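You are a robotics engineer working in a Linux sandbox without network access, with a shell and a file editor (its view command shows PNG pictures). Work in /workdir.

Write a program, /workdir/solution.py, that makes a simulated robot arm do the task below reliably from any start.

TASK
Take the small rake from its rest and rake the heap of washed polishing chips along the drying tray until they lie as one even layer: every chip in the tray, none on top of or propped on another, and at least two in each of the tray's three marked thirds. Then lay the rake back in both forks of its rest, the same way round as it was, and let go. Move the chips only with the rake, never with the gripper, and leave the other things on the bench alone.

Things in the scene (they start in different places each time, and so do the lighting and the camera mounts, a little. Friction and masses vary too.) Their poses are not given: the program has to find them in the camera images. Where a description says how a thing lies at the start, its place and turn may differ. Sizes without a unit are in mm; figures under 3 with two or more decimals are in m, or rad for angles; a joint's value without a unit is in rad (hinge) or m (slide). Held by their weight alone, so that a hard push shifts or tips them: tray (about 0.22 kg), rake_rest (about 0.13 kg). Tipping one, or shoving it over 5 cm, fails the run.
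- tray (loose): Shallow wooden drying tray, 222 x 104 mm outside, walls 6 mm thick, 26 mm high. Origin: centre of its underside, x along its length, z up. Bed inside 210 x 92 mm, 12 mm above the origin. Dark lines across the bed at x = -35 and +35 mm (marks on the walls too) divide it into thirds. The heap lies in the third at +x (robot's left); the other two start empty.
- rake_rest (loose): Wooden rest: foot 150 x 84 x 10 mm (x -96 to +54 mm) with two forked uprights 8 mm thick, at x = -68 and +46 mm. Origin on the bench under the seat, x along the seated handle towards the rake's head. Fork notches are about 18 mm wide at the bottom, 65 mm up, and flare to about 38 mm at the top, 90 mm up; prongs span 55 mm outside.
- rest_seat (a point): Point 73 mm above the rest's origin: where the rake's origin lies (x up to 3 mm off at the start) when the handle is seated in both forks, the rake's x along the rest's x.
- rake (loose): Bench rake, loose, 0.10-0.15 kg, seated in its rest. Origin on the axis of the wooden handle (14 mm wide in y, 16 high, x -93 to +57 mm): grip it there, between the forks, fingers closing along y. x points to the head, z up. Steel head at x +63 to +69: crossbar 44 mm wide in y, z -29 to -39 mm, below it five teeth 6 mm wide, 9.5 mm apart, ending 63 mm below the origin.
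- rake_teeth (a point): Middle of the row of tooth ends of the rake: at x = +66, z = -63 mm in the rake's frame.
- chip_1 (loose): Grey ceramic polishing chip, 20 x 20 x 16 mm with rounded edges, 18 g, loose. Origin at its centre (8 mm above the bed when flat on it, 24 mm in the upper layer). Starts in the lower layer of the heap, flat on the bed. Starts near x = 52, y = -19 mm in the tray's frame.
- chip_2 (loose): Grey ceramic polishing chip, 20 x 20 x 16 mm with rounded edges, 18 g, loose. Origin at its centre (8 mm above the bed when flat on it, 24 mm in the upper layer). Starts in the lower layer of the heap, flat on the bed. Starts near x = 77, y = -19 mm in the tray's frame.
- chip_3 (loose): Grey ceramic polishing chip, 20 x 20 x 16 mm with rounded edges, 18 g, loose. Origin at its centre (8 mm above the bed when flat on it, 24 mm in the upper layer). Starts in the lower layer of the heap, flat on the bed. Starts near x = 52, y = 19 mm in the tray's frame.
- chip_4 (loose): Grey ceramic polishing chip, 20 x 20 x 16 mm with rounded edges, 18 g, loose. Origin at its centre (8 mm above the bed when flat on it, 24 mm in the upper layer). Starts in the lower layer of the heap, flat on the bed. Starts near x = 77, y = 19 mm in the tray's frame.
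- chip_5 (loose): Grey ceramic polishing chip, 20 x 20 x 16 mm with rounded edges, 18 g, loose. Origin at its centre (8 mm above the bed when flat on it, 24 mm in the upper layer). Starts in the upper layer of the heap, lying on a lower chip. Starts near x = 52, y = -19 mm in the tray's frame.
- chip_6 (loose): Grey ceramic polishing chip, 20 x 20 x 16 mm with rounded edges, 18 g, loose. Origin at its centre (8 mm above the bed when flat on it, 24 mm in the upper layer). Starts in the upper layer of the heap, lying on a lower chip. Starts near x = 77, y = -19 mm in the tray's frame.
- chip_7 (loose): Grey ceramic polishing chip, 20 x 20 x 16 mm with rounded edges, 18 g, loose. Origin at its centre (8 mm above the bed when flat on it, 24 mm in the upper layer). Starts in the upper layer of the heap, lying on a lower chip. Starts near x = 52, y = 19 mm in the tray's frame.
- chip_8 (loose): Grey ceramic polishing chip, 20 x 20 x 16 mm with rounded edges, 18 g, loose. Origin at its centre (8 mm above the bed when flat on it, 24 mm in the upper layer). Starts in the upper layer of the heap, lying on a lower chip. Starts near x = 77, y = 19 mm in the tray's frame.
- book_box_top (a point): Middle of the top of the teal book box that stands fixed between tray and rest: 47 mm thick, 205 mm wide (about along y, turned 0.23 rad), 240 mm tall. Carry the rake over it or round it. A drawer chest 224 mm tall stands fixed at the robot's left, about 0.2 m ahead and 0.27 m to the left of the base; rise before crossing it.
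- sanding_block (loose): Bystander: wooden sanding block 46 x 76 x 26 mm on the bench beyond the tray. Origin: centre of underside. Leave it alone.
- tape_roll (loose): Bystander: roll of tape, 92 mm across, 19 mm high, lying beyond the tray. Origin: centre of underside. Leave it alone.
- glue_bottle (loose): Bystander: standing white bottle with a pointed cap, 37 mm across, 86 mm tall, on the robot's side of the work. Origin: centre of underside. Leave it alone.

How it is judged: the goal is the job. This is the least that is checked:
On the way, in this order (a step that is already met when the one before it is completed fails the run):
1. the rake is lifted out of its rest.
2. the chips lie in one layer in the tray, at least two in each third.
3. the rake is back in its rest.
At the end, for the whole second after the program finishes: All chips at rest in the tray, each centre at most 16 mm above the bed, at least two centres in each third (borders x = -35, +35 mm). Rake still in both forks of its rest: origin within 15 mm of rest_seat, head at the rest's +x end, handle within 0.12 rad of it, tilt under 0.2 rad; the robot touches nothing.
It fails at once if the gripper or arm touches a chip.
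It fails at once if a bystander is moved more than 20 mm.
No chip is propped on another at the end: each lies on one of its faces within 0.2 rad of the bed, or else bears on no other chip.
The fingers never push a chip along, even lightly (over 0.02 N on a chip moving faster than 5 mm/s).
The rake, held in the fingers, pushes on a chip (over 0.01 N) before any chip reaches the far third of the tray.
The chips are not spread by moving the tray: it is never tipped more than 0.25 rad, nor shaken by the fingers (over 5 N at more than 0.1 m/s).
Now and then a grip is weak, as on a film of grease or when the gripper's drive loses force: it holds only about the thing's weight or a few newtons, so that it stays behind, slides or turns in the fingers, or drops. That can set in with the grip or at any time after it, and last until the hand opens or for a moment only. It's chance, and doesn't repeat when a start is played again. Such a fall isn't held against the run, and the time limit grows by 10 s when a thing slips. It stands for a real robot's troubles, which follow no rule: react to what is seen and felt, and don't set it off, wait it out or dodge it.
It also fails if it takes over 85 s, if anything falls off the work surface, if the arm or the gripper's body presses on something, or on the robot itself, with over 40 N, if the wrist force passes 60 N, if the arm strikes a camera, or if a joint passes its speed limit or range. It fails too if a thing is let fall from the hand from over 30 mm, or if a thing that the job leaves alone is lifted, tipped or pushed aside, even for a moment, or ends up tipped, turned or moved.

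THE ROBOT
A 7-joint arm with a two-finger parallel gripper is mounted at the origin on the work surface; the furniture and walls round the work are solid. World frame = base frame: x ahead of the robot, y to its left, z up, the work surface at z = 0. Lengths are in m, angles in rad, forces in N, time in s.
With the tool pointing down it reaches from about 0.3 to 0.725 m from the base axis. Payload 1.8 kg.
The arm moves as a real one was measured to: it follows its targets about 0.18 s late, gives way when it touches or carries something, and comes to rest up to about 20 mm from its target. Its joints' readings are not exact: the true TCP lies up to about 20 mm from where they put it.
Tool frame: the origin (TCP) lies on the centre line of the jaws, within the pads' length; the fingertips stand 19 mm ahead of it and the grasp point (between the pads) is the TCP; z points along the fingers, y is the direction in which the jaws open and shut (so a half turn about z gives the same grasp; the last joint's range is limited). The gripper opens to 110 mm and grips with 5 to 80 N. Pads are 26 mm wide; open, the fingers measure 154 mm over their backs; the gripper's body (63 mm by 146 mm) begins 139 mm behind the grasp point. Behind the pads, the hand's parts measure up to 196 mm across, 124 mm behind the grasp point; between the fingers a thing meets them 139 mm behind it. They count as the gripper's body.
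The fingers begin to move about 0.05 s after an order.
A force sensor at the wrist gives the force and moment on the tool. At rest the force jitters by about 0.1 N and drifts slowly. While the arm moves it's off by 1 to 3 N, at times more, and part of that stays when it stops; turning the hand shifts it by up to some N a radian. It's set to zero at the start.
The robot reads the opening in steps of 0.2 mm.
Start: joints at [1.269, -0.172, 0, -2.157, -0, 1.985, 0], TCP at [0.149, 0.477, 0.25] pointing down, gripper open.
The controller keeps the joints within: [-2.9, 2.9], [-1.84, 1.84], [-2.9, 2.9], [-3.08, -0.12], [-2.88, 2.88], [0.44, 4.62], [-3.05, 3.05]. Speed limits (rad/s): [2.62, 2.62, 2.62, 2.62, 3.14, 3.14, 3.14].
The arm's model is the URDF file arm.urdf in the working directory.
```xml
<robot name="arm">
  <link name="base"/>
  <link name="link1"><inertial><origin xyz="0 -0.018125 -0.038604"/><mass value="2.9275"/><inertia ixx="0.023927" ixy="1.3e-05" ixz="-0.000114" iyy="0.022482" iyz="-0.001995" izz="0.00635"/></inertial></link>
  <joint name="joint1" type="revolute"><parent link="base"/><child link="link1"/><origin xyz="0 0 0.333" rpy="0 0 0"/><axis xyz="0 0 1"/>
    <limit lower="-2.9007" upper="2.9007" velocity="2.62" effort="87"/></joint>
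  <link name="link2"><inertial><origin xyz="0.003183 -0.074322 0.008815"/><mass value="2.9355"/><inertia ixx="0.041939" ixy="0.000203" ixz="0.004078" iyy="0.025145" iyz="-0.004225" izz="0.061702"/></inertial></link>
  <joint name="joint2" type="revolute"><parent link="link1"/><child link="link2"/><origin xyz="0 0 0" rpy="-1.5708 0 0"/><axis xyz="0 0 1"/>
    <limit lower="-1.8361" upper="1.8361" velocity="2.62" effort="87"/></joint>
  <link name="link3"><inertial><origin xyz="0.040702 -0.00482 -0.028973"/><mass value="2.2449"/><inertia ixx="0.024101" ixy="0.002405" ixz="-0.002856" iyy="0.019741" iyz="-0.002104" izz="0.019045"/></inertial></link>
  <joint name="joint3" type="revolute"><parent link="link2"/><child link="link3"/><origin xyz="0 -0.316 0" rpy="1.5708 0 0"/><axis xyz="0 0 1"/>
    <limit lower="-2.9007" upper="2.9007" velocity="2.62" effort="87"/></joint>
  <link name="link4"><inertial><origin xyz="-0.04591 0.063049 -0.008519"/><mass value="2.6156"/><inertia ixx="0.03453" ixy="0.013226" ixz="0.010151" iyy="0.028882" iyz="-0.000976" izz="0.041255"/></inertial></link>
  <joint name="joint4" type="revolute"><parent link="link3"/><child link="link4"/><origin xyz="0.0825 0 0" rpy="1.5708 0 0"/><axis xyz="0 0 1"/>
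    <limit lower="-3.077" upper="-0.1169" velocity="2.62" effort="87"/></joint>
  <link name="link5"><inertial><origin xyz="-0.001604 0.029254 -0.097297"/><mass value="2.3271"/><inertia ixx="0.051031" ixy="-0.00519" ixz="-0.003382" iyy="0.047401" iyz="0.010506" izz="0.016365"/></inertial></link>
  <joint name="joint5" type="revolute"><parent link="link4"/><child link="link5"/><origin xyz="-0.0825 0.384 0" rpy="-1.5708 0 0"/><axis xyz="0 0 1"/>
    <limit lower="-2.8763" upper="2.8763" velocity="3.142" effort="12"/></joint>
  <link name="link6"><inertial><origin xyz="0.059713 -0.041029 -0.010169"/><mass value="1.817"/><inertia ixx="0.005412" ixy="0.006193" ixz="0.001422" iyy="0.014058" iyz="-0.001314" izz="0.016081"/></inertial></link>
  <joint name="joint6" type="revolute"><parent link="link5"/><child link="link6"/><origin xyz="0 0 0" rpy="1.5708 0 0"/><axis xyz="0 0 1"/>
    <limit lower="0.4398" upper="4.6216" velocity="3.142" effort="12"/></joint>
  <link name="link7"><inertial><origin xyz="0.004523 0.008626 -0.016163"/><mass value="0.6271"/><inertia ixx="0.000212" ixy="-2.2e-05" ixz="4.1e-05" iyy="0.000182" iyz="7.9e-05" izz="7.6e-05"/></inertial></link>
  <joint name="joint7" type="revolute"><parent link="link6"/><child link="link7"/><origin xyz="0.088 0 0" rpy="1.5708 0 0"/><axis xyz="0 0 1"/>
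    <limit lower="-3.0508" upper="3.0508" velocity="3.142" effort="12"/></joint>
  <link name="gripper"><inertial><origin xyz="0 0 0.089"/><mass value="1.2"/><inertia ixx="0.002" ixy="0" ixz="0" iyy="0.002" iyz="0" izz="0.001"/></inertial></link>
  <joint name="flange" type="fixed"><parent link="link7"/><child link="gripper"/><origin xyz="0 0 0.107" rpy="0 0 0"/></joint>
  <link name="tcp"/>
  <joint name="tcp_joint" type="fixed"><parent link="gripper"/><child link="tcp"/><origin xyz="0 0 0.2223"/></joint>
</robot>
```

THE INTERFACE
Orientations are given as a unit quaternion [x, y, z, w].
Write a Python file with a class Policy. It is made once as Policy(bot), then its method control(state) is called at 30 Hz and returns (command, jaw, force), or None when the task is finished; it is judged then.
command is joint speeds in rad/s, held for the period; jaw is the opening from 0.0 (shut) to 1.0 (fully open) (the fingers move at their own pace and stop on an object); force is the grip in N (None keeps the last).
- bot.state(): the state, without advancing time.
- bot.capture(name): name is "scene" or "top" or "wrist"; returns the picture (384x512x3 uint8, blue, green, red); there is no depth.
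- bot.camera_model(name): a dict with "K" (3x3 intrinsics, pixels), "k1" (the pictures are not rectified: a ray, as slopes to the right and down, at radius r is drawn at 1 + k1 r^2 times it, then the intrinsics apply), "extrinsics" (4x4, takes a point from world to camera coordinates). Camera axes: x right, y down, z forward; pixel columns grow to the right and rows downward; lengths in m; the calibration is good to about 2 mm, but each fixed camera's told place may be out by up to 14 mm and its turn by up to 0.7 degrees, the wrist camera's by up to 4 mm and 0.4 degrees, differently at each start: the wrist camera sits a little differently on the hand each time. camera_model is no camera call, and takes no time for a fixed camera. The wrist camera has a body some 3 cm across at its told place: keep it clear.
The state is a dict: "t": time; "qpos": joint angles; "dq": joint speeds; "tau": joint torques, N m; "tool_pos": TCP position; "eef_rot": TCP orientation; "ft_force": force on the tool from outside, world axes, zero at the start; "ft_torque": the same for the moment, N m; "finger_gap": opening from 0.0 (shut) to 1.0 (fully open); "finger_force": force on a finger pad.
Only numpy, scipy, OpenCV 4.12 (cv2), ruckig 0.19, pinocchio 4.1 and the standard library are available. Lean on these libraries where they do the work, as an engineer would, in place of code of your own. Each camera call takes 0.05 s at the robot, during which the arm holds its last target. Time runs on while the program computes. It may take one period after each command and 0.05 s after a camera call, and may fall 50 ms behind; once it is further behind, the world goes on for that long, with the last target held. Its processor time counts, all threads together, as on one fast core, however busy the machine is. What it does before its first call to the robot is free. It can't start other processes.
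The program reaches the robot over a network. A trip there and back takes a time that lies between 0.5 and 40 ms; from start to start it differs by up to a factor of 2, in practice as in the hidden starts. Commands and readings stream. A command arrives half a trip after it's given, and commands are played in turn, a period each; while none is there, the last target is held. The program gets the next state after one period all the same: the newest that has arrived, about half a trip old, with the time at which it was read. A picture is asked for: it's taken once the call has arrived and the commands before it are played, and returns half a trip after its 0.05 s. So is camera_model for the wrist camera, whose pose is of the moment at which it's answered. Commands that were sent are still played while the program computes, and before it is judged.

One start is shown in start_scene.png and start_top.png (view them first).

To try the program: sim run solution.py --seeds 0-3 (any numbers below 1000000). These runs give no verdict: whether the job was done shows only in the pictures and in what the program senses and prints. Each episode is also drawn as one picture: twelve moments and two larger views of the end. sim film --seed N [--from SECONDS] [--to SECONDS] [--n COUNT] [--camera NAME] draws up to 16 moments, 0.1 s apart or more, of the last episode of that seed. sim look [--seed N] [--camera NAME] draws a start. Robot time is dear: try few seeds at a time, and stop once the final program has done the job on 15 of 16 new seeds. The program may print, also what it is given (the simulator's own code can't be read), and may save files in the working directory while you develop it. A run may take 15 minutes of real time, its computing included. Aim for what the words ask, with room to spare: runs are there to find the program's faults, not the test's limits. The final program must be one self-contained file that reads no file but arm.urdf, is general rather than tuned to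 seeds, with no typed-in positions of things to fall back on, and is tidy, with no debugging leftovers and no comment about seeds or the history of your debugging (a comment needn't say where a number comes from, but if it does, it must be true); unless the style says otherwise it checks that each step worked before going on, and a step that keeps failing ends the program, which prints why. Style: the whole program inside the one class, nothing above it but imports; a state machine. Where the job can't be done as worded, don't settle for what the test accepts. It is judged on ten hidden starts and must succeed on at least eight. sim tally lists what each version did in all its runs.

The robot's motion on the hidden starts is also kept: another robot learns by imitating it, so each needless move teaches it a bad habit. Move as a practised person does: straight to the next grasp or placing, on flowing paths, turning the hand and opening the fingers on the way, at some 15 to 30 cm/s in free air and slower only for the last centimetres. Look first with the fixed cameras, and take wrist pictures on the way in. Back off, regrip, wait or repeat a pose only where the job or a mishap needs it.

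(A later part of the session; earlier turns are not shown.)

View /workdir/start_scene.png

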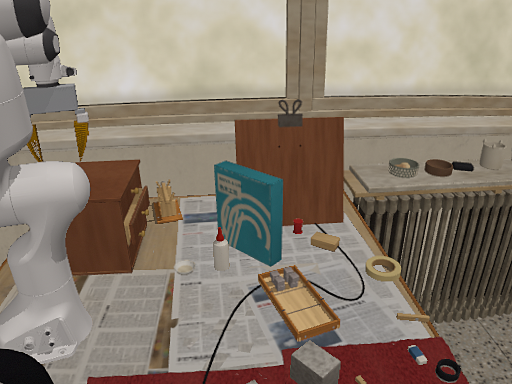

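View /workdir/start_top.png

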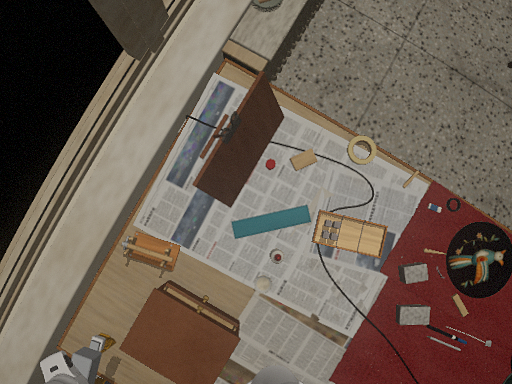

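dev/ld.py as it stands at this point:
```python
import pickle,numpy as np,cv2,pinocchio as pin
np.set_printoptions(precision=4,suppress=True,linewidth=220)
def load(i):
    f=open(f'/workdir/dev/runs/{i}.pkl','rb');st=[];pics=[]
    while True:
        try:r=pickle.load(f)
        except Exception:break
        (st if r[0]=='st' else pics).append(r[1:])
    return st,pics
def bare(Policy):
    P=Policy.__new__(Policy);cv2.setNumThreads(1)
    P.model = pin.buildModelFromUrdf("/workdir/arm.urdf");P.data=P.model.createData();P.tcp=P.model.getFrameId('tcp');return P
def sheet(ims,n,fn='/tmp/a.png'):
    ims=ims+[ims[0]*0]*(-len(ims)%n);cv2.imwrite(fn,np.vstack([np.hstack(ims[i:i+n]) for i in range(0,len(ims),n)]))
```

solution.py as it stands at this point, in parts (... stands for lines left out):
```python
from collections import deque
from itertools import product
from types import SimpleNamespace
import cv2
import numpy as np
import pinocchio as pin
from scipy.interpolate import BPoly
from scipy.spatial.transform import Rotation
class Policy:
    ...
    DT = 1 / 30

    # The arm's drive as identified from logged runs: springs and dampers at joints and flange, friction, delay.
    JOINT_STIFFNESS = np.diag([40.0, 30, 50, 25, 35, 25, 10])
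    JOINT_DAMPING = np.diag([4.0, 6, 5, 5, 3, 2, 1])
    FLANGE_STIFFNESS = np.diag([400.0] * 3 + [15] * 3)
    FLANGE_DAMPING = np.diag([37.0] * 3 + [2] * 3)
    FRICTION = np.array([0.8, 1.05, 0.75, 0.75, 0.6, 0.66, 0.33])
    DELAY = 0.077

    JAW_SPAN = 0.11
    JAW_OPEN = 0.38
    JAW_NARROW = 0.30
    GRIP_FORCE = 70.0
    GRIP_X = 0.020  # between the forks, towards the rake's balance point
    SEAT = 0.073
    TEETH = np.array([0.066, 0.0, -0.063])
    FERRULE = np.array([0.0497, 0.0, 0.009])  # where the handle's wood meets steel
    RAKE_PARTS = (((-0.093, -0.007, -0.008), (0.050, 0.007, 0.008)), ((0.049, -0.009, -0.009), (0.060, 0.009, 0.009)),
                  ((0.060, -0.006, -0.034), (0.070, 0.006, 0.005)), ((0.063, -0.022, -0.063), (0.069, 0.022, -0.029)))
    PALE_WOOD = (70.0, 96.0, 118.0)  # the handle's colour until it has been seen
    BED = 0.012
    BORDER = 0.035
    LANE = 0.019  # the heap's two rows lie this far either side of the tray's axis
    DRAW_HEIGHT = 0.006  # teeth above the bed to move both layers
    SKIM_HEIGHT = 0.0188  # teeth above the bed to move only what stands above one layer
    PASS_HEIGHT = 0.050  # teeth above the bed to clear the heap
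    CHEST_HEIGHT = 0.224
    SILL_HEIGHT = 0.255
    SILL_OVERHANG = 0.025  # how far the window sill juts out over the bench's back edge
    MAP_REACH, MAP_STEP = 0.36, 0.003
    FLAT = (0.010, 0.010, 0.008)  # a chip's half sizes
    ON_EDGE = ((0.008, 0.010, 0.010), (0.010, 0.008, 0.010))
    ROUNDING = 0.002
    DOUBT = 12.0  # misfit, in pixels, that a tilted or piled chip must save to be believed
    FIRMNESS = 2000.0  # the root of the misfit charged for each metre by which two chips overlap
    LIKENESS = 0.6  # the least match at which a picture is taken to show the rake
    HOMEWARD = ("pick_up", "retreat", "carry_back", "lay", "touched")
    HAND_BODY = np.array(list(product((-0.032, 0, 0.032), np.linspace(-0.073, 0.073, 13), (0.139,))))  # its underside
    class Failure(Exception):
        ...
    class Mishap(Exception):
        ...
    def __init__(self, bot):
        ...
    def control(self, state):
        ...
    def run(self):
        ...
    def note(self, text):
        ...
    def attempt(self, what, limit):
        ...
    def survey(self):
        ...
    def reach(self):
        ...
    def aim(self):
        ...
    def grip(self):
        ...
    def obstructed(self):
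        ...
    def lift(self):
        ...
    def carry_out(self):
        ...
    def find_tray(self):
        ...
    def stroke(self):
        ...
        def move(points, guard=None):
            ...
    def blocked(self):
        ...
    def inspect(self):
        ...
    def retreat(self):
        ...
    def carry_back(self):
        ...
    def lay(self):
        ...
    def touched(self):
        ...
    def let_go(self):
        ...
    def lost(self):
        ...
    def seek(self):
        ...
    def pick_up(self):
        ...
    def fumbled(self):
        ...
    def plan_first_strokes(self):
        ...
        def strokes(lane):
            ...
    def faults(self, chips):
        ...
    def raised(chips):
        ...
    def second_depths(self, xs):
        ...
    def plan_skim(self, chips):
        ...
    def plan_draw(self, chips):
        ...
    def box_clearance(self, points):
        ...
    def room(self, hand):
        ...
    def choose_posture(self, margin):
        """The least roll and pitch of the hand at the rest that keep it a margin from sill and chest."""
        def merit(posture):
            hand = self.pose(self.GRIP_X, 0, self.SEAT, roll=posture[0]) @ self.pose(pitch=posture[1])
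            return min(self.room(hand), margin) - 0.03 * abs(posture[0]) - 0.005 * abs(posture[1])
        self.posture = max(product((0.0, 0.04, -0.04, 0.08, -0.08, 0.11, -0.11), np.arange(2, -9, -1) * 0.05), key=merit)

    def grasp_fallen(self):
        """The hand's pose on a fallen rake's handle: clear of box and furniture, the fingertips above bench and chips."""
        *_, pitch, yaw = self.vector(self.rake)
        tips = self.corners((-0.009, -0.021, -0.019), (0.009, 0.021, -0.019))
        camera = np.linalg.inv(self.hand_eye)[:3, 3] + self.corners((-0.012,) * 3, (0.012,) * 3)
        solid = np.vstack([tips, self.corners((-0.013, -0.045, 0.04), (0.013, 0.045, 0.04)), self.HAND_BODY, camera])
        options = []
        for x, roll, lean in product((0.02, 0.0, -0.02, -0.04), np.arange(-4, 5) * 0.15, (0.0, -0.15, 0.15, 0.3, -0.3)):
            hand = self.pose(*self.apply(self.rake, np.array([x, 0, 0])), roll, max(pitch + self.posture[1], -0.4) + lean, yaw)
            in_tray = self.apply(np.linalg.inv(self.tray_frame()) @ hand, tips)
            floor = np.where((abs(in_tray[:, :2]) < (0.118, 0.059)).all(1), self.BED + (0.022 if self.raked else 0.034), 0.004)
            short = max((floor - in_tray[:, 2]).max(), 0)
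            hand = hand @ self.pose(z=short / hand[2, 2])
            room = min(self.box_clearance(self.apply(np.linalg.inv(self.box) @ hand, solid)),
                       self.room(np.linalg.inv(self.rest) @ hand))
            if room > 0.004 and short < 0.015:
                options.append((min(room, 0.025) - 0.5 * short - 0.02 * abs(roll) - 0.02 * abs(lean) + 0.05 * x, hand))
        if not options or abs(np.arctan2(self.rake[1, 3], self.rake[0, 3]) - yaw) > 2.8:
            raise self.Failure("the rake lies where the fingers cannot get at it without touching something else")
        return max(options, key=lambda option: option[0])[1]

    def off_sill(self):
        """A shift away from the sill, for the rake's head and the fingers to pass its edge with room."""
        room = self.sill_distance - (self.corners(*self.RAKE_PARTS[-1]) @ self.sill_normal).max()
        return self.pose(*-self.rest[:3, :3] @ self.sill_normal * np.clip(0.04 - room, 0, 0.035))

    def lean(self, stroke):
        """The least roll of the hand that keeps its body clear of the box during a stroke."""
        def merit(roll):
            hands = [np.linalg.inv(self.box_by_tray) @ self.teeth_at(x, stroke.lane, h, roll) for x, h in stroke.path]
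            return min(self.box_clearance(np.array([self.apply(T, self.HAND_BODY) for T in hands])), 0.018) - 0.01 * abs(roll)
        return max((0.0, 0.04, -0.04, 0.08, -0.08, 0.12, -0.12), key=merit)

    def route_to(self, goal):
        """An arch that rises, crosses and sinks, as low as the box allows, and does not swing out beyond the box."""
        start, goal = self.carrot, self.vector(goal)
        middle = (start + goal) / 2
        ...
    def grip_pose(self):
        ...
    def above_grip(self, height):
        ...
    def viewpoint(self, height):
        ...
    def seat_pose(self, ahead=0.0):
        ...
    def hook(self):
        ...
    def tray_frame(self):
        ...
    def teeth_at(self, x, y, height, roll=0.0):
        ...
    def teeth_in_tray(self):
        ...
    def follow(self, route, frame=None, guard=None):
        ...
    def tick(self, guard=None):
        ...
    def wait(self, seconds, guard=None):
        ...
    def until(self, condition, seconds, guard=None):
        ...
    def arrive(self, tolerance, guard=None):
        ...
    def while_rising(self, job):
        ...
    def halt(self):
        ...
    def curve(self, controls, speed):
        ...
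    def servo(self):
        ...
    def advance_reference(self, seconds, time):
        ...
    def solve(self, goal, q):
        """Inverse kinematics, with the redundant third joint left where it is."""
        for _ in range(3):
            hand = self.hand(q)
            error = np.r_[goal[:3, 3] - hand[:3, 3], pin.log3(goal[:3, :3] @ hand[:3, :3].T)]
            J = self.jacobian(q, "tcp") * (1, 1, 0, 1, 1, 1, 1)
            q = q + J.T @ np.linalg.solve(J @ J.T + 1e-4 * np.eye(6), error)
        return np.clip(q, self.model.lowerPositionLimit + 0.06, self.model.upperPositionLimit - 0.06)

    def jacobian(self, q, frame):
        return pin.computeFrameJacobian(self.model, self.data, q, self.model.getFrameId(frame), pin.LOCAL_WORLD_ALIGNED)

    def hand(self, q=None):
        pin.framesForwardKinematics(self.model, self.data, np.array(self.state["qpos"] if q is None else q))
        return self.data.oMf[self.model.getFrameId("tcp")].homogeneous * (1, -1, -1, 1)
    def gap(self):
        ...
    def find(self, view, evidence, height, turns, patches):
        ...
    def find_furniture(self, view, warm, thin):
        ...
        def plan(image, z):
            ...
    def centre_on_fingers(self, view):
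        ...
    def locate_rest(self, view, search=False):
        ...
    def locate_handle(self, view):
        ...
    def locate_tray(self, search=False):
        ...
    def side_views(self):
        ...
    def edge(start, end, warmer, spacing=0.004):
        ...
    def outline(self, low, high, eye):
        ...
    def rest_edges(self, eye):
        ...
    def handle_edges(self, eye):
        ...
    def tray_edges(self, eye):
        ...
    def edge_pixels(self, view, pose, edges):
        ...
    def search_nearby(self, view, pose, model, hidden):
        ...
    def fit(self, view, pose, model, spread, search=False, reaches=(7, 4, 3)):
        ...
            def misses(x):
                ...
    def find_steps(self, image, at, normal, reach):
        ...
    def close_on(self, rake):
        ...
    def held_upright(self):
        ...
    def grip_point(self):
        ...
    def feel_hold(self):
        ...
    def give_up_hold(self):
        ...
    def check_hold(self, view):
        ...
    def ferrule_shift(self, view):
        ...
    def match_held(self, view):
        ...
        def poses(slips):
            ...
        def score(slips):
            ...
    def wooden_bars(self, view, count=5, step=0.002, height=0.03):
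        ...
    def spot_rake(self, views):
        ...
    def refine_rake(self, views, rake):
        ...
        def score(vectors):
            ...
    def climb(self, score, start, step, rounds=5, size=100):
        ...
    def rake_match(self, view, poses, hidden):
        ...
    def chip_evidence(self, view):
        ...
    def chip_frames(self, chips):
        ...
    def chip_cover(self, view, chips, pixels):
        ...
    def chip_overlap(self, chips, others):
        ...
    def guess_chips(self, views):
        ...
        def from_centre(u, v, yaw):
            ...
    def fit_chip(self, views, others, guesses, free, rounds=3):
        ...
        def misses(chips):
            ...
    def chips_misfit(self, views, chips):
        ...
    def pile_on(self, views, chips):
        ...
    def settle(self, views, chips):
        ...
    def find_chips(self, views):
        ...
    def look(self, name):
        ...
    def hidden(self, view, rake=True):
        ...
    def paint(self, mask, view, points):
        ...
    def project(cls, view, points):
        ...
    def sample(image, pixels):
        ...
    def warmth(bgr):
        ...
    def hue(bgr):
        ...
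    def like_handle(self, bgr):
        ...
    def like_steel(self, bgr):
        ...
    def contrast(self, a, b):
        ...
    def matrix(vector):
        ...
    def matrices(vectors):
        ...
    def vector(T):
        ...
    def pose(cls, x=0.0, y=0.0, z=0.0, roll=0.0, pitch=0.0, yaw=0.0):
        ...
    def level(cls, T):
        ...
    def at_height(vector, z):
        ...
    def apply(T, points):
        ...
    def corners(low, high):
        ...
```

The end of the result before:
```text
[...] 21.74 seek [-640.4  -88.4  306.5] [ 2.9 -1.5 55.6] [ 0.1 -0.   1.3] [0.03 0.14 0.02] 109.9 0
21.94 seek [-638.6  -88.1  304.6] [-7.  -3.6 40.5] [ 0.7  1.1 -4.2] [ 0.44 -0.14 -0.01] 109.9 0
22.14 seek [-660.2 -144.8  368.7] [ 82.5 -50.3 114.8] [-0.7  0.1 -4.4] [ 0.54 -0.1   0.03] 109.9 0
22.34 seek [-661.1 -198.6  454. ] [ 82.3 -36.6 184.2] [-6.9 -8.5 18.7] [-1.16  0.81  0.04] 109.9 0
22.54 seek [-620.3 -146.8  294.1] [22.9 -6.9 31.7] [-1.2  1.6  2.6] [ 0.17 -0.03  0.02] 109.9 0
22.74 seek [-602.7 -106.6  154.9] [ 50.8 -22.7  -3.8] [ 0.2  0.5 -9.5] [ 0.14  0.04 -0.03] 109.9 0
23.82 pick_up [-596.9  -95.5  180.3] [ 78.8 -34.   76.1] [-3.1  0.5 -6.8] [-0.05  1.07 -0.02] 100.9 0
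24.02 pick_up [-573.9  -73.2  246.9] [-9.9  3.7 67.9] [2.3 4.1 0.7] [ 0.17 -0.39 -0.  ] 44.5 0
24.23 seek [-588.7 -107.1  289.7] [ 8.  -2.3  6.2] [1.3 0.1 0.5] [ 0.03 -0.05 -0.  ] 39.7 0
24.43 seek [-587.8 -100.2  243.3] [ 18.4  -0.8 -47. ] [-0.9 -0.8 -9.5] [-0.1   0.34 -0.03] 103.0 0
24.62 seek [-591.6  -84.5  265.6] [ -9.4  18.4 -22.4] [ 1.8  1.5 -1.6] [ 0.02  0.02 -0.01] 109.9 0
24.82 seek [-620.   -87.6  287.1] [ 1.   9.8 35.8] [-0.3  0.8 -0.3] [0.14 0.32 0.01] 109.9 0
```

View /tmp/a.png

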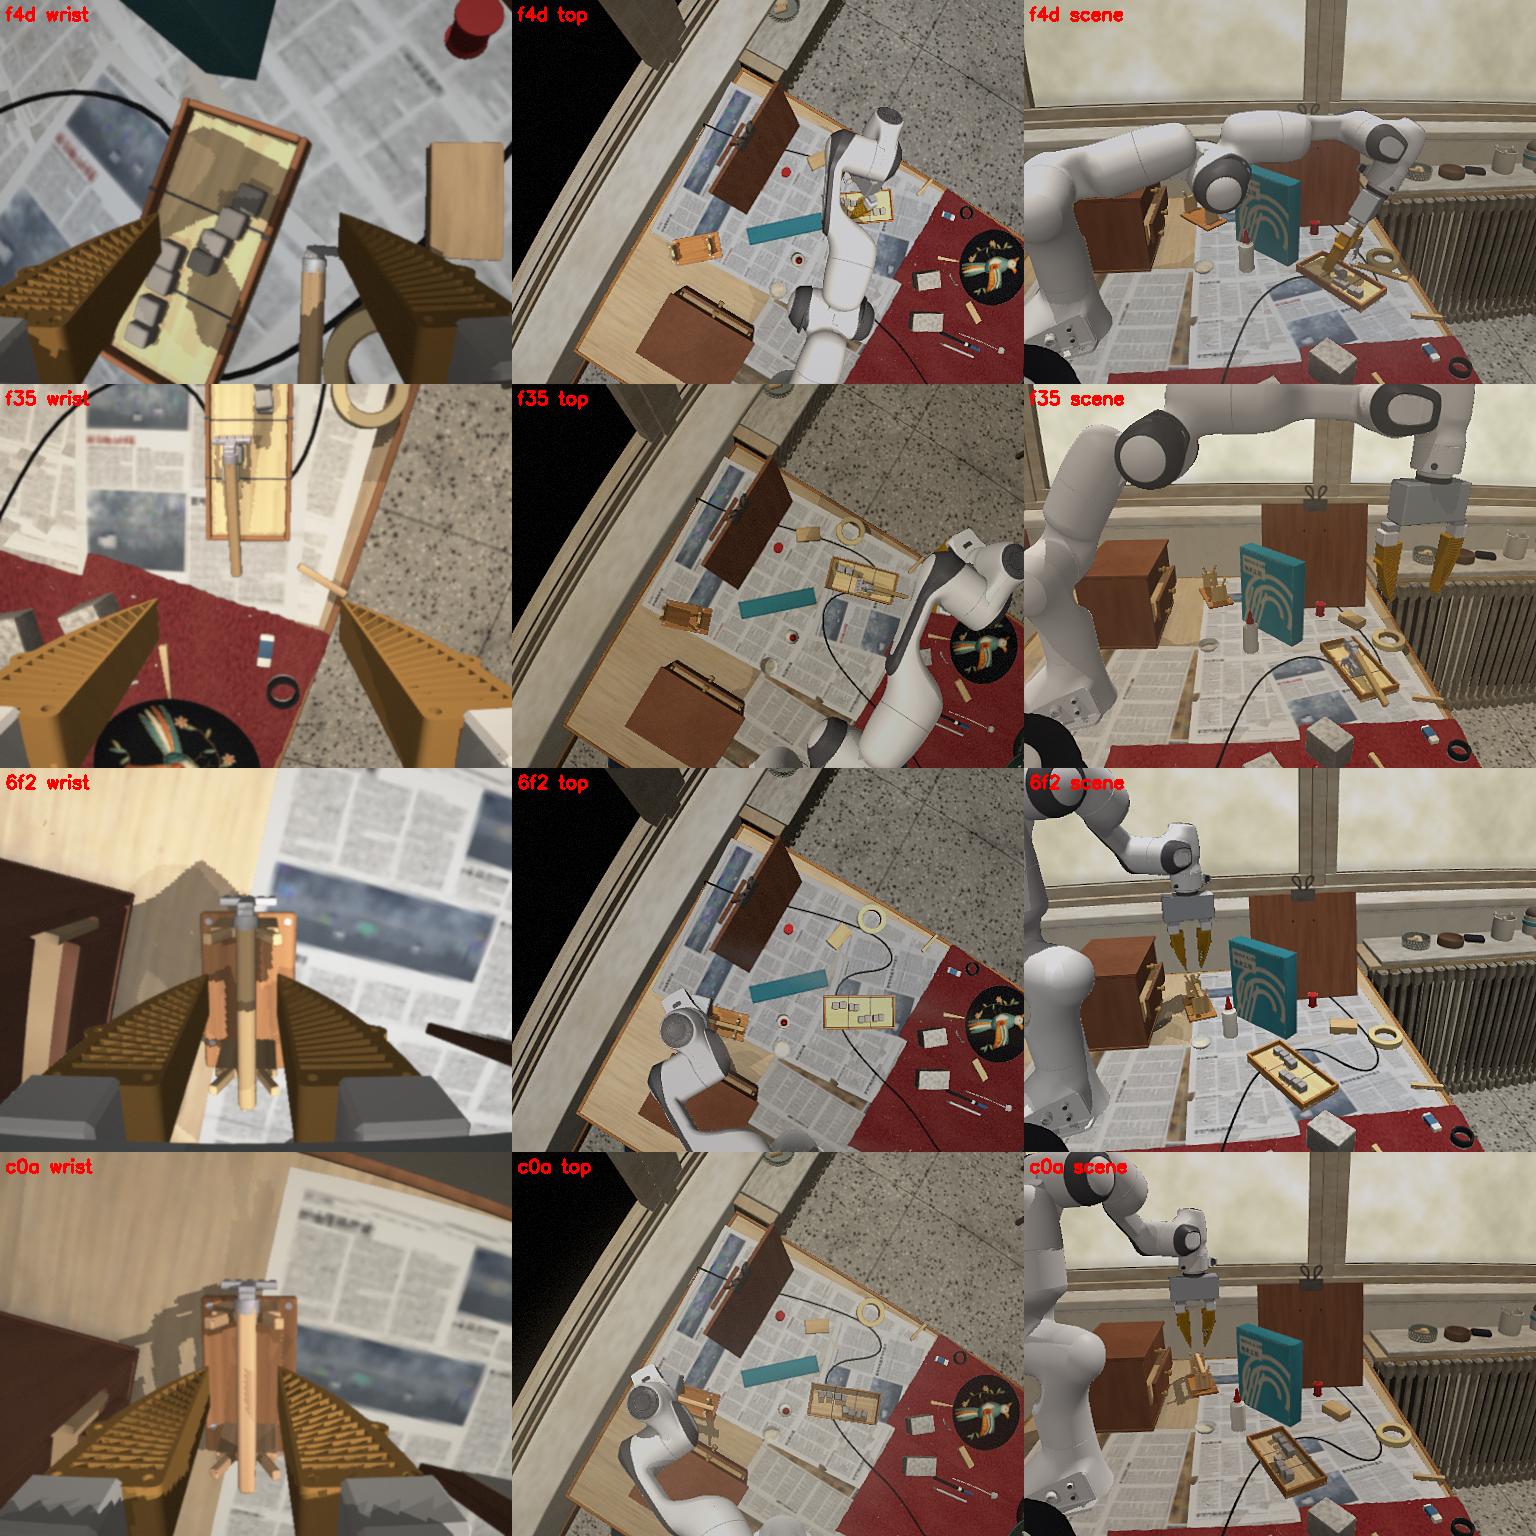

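```bash
cd /workdir && python3 - <<'E'
s=open('solution.py').read()
def rep(a,b,n=1):
    global s
    assert s.count(a)==n,(a,s.count(a))
    s=s.replace(a,b)
def between(a,b,new):
    global s
    i=s.index(a);j=s.index(b,i);s=s[:i]+new+s[j:]
rep('''left where it is."""
''','''left where it is. Goals out of reach are drawn in."""
        goal = self.pose(*-self.overreach(goal)) @ goal
''')
rep('''    def jacobian(self''','''    def overreach(self, hand):
        """By how much, as a level vector, a pose of the hand lies too far out to be held with a bent elbow."""
        axis, wrist = hand[:3, 2], hand[:3, 3] + self.WRIST[1] * hand[:3, 2]
        outward = np.r_[wrist[:2], 0] / np.linalg.norm(wrist[:2])
        wrist = wrist - self.WRIST[0] * (outward - axis * (axis @ outward))
        return outward * max(wrist @ outward - np.sqrt(max(self.STRETCH ** 2 - (wrist[2] - self.SHOULDER) ** 2, 0.09)), 0)

    def jacobian(self''')
rep('''    DELAY = 0.077
''','''    DELAY = 0.077

    SHOULDER = 0.333
    WRIST = (0.088, 0.3293)  # how far the sixth joint lies beside the hand's axis and behind the TCP
    STRETCH = 0.70  # the most allowed between shoulder and wrist
''')
between("    def grasp_fallen","    def off_sill",'''    def grasp_fallen(self):
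        """The hand's pose on a fallen rake's handle: in reach, clear of box and furniture, above bench and chips."""
        *_, pitch, yaw = self.vector(self.rake)
        tips = self.corners((-0.009, -0.021, -0.019), (0.009, 0.021, -0.019))
        camera = np.linalg.inv(self.hand_eye)[:3, 3] + self.corners((-0.012,) * 3, (0.012,) * 3)
        solid = np.vstack([tips, self.corners((-0.013, -0.045, 0.04), (0.013, 0.045, 0.04)), self.HAND_BODY, camera])
        floor = {x: self.floor_near(self.apply(self.rake, np.array([x, 0, 0]))) for x in (0.02, 0.0, -0.02, -0.04)}
        options = []
        for x, roll, lean in product(floor, np.arange(-4, 5) * 0.15, (0.0, -0.15, 0.15, 0.3, -0.3)):
            hand = self.pose(*self.apply(self.rake, np.array([x, 0, 0])), roll, max(pitch + self.posture[1], -0.4) + lean, yaw)
            short = max(floor[x] - self.apply(hand, tips)[:, 2].min(), 0) / hand[2, 2]
            hand = hand @ self.pose(z=short)
            room = min(self.box_clearance(self.apply(np.linalg.inv(self.box) @ hand, solid)),
                       self.room(np.linalg.inv(self.rest) @ hand))
            if room > 0.004 and short < 0.018 and not self.overreach(hand @ self.pose(z=0.06)).any():
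                options.append((min(room, 0.025) - 0.5 * short - 0.02 * abs(roll) - 0.02 * abs(lean) + 0.05 * x, hand))
        if not options or abs(np.arctan2(self.rake[1, 3], self.rake[0, 3]) - yaw) > 2.8:
            raise self.Failure("the rake lies where the fingers cannot get at it without touching something else")
        return max(options, key=lambda option: option[0])[1]

    def floor_near(self, point):
        """How low the fingertips may go around a point: to the bench, to the tray's rim, or to above a pile of chips."""
        tray = self.tray_frame()
        spots = (np.mgrid[-7:8, -7:8, :1].reshape(3, -1).T * 0.004 + self.apply(np.linalg.inv(tray), point)) * (1, 1, 0)
        if not (abs(spots[:, :2]) < (0.111, 0.052)).all(1).any():
            return tray[2, 3] + 0.004
        spots = np.clip(spots, (-0.1, -0.042, self.BED + 0.016), (0.1, 0.042, 1))
        wood = [self.sample(cv2.medianBlur(self.warmth(view.image), 5), self.project(view, self.apply(tray, spots))[None]) > 0.07
                for view in self.sightings]
        return tray[2, 3] + (0.028 if np.any(wood, 0).all() else self.BED + 0.034)

''')
open('solution.py','w').write(s)
E
cat > /tmp/g.py <<'E'
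import sys,time;sys.path[:0]=['dev','.']
from ld import *; from solution import Policy
P=bare(Policy)
for r,rake in (('f35',[0.5787,-0.3291,0.057,-0.0189,-0.288,1.3355]),('f4d',[0.7066,-0.2408,0.0208,-1.9274,0.0059,1.9535]),('6f2',[ 0.4702,-0.3555,0.0581,-0.0181,-0.2845,1.5513]),('c8c',[0.5963,-0.2274,0.0498,-0.0192,-0.3267,1.5813]),('60d',[0.4823,0.0367,0.0355,-0.0179,-0.3379,1.8474]),('13b',[0.4747,-0.2233,0.0295,-1.5171,-0.0236,1.5643])):
    st,pics=load(r);P.sightings=[v for t,v,i in pics if i['phase']=='seek' and v.name=='wrist'][:2];i=pics[-1][2]
    P.tray,P.rest,P.box=i['tray'],i['rest'],i['box'];P.rake=P.matrix(rake);P.posture=(0,0);v=P.sightings[0];P.hand_eye=v.T@v.hand;P.room=lambda h:1
    print(r,P.tray[2,3],[P.floor_near(P.apply(P.rake,np.array([x,0,0]))) for x in (.02,0,-.02,-.04)])
    try:g=P.grasp_fallen();print('  ',P.vector(g),(np.linalg.inv(P.rake)@g)[:3,3])
    except Exception as e:print(e)
    print('   max overreach',max(np.linalg.norm(P.overreach(P.matrix(s[3]))) for s in st if s[4] not in('seek','pick_up')))
q=np.array([0,0,0,-2,0,2,0.])
for z in (.02,.3,.4):
  for x in np.arange(.5,.9,.01): q=P.solve(P.pose(x,-.1,z,0,-.3,1.5),q)
  print(q,P.hand(q)[:3,3])
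E
python3 /tmp/g.py
```

```text
f35 0.012632916573777764 [np.float64(0.040632916573777766), np.float64(0.040632916573777766), np.float64(0.040632916573777766), np.float64(0.040632916573777766)]
   [ 0.5832 -0.3105  0.0627  0.     -0.288   1.3355] [0.02 0.   0.  ]
   max overreach 0.0
f4d 0.007607961134845444 [np.float64(0.011607961134845444), np.float64(0.011607961134845444), np.float64(0.011607961134845444), np.float64(0.011607961134845444)]
   [ 0.6991 -0.2222  0.0307 -0.      0.0059  1.9535] [ 0.02   -0.0094 -0.0035]
   max overreach 0.0
6f2 0.006103664230381556 [np.float64(0.052103664230381555), np.float64(0.010103664230381556), np.float64(0.010103664230381556), np.float64(0.010103664230381556)]
   [ 0.4702 -0.3555  0.0581 -0.     -0.2845  1.5513] [-0.  0.  0.]
   max overreach 0.0
c8c 0.009022595437286517 [np.float64(0.05502259543728652), np.float64(0.05502259543728652), np.float64(0.03702259543728652), np.float64(0.05502259543728652)]
   [ 0.5966 -0.2513  0.0579 -0.     -0.3267  1.5813] [-0.02   -0.0003  0.0153]
   max overreach 0.0
60d 0.0 [np.float64(0.004), np.float64(0.004), np.float64(0.004), np.float64(0.004)]
the rake lies where the fingers cannot get at it without touching something else
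   max overreach 0.0
13b 0.009905187836971847 [np.float64(0.013905187836971847), np.float64(0.013905187836971847), np.float64(0.013905187836971847), np.float64(0.013905187836971847)]
   [ 0.4748 -0.2034  0.0331  0.     -0.0236  1.5643] [ 0.02   -0.0031  0.0002]
   max overreach 0.0
[-0.2076  1.0521  0.     -0.9273  0.3169  1.9204 -1.8258] [ 0.7758 -0.0745  0.02  ]
[-0.221   0.6398  0.     -0.9346  0.2968  1.53   -1.7155] [ 0.7165 -0.0613  0.3   ]
[-0.2271  0.4748  0.     -0.9406  0.3021  1.3763 -1.6741] [ 0.663  -0.0493  0.4   ]
```

```bash
cd /workdir && python3 - <<'E'
s=open('solution.py').read()
def rep(a,b,n=1):
    global s
    assert s.count(a)==n,(a,s.count(a))
    s=s.replace(a,b)
def between(a,b,new):
    global s
    i=s.index(a);j=s.index(b,i);s=s[:i]+new+s[j:]
rep("self.floor_near(self.apply(self.rake, np.array([x, 0, 0])))","self.floor_under(self.level(self.rake @ self.pose(x)))")
between("    def floor_near","    def off_sill",'''    def floor_under(self, hand):
        """How low the fingertips may go at a place: to the bench, to the tray's rim, or to above a pile of chips."""
        tray = self.tray_frame()
        spots = self.apply(np.linalg.inv(tray) @ hand, np.mgrid[-4:5, -7:8, :1].reshape(3, -1).T * 0.004)
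        if not (abs(spots[:, :2]) < (0.111, 0.052)).all(1).any():
            return tray[2, 3] + 0.004
        spots = self.apply(tray, np.clip(spots, (-0.1, -0.042, self.BED + 0.016), (0.1, 0.042, self.BED + 0.016)))
        warmth = [self.sample(cv2.medianBlur(self.warmth(view.image), 3), self.project(view, spots)[None])
                  for view in self.sightings[:2]]
        return tray[2, 3] + (0.028 if np.min(warmth) > 0.07 else self.BED + 0.034)

''')
open('solution.py','w').write(s)
E
sed -i 's/P.floor_near(P.apply(P.rake,np.array(\[x,0,0\])))/round(P.floor_under(P.level(P.rake@P.pose(x))),3)/; s/    try:g=/    print((np.linalg.inv(P.box)@P.rake)[:3,3])\n    try:g=/' /tmp/g.py; python3 /tmp/g.py | grep -v overr | head -18
```

```text
f35 0.012632916573777764 [np.float64(0.059), np.float64(0.041), np.float64(0.041), np.float64(0.041)]
[-0.3521  0.0273  0.057 ]
   [ 0.5784 -0.3304  0.0614  0.     -0.288   1.3355] [ 0.     -0.0001  0.0046]
f4d 0.007607961134845444 [np.float64(0.012), np.float64(0.012), np.float64(0.012), np.float64(0.012)]
[-0.2965 -0.1222  0.0208]
   [ 0.6991 -0.2222  0.0307 -0.      0.0059  1.9535] [ 0.02   -0.0094 -0.0035]
6f2 0.006103664230381556 [np.float64(0.052), np.float64(0.01), np.float64(0.01), np.float64(0.01)]
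[-0.3749  0.1338  0.0581]
   [ 0.4702 -0.3555  0.0581 -0.     -0.2845  1.5513] [-0.  0.  0.]
c8c 0.009022595437286517 [np.float64(0.055), np.float64(0.037), np.float64(0.037), np.float64(0.037)]
[-0.2534 -0.019   0.0498]
   [ 0.5963 -0.2301  0.0579 -0.     -0.3267  1.5813] [ 0.     -0.0002  0.0086]
60d 0.0 [np.float64(0.004), np.float64(0.004), np.float64(0.004), np.float64(0.004)]
[0.0286 0.0269 0.0355]
the rake lies where the fingers cannot get at it without touching something else
13b 0.009905187836971847 [np.float64(0.014), np.float64(0.014), np.float64(0.014), np.float64(0.014)]
[-0.2389  0.1127  0.0295]
   [ 0.4748 -0.2034  0.0331  0.     -0.0236  1.5643] [ 0.02   -0.0031  0.0002]
```

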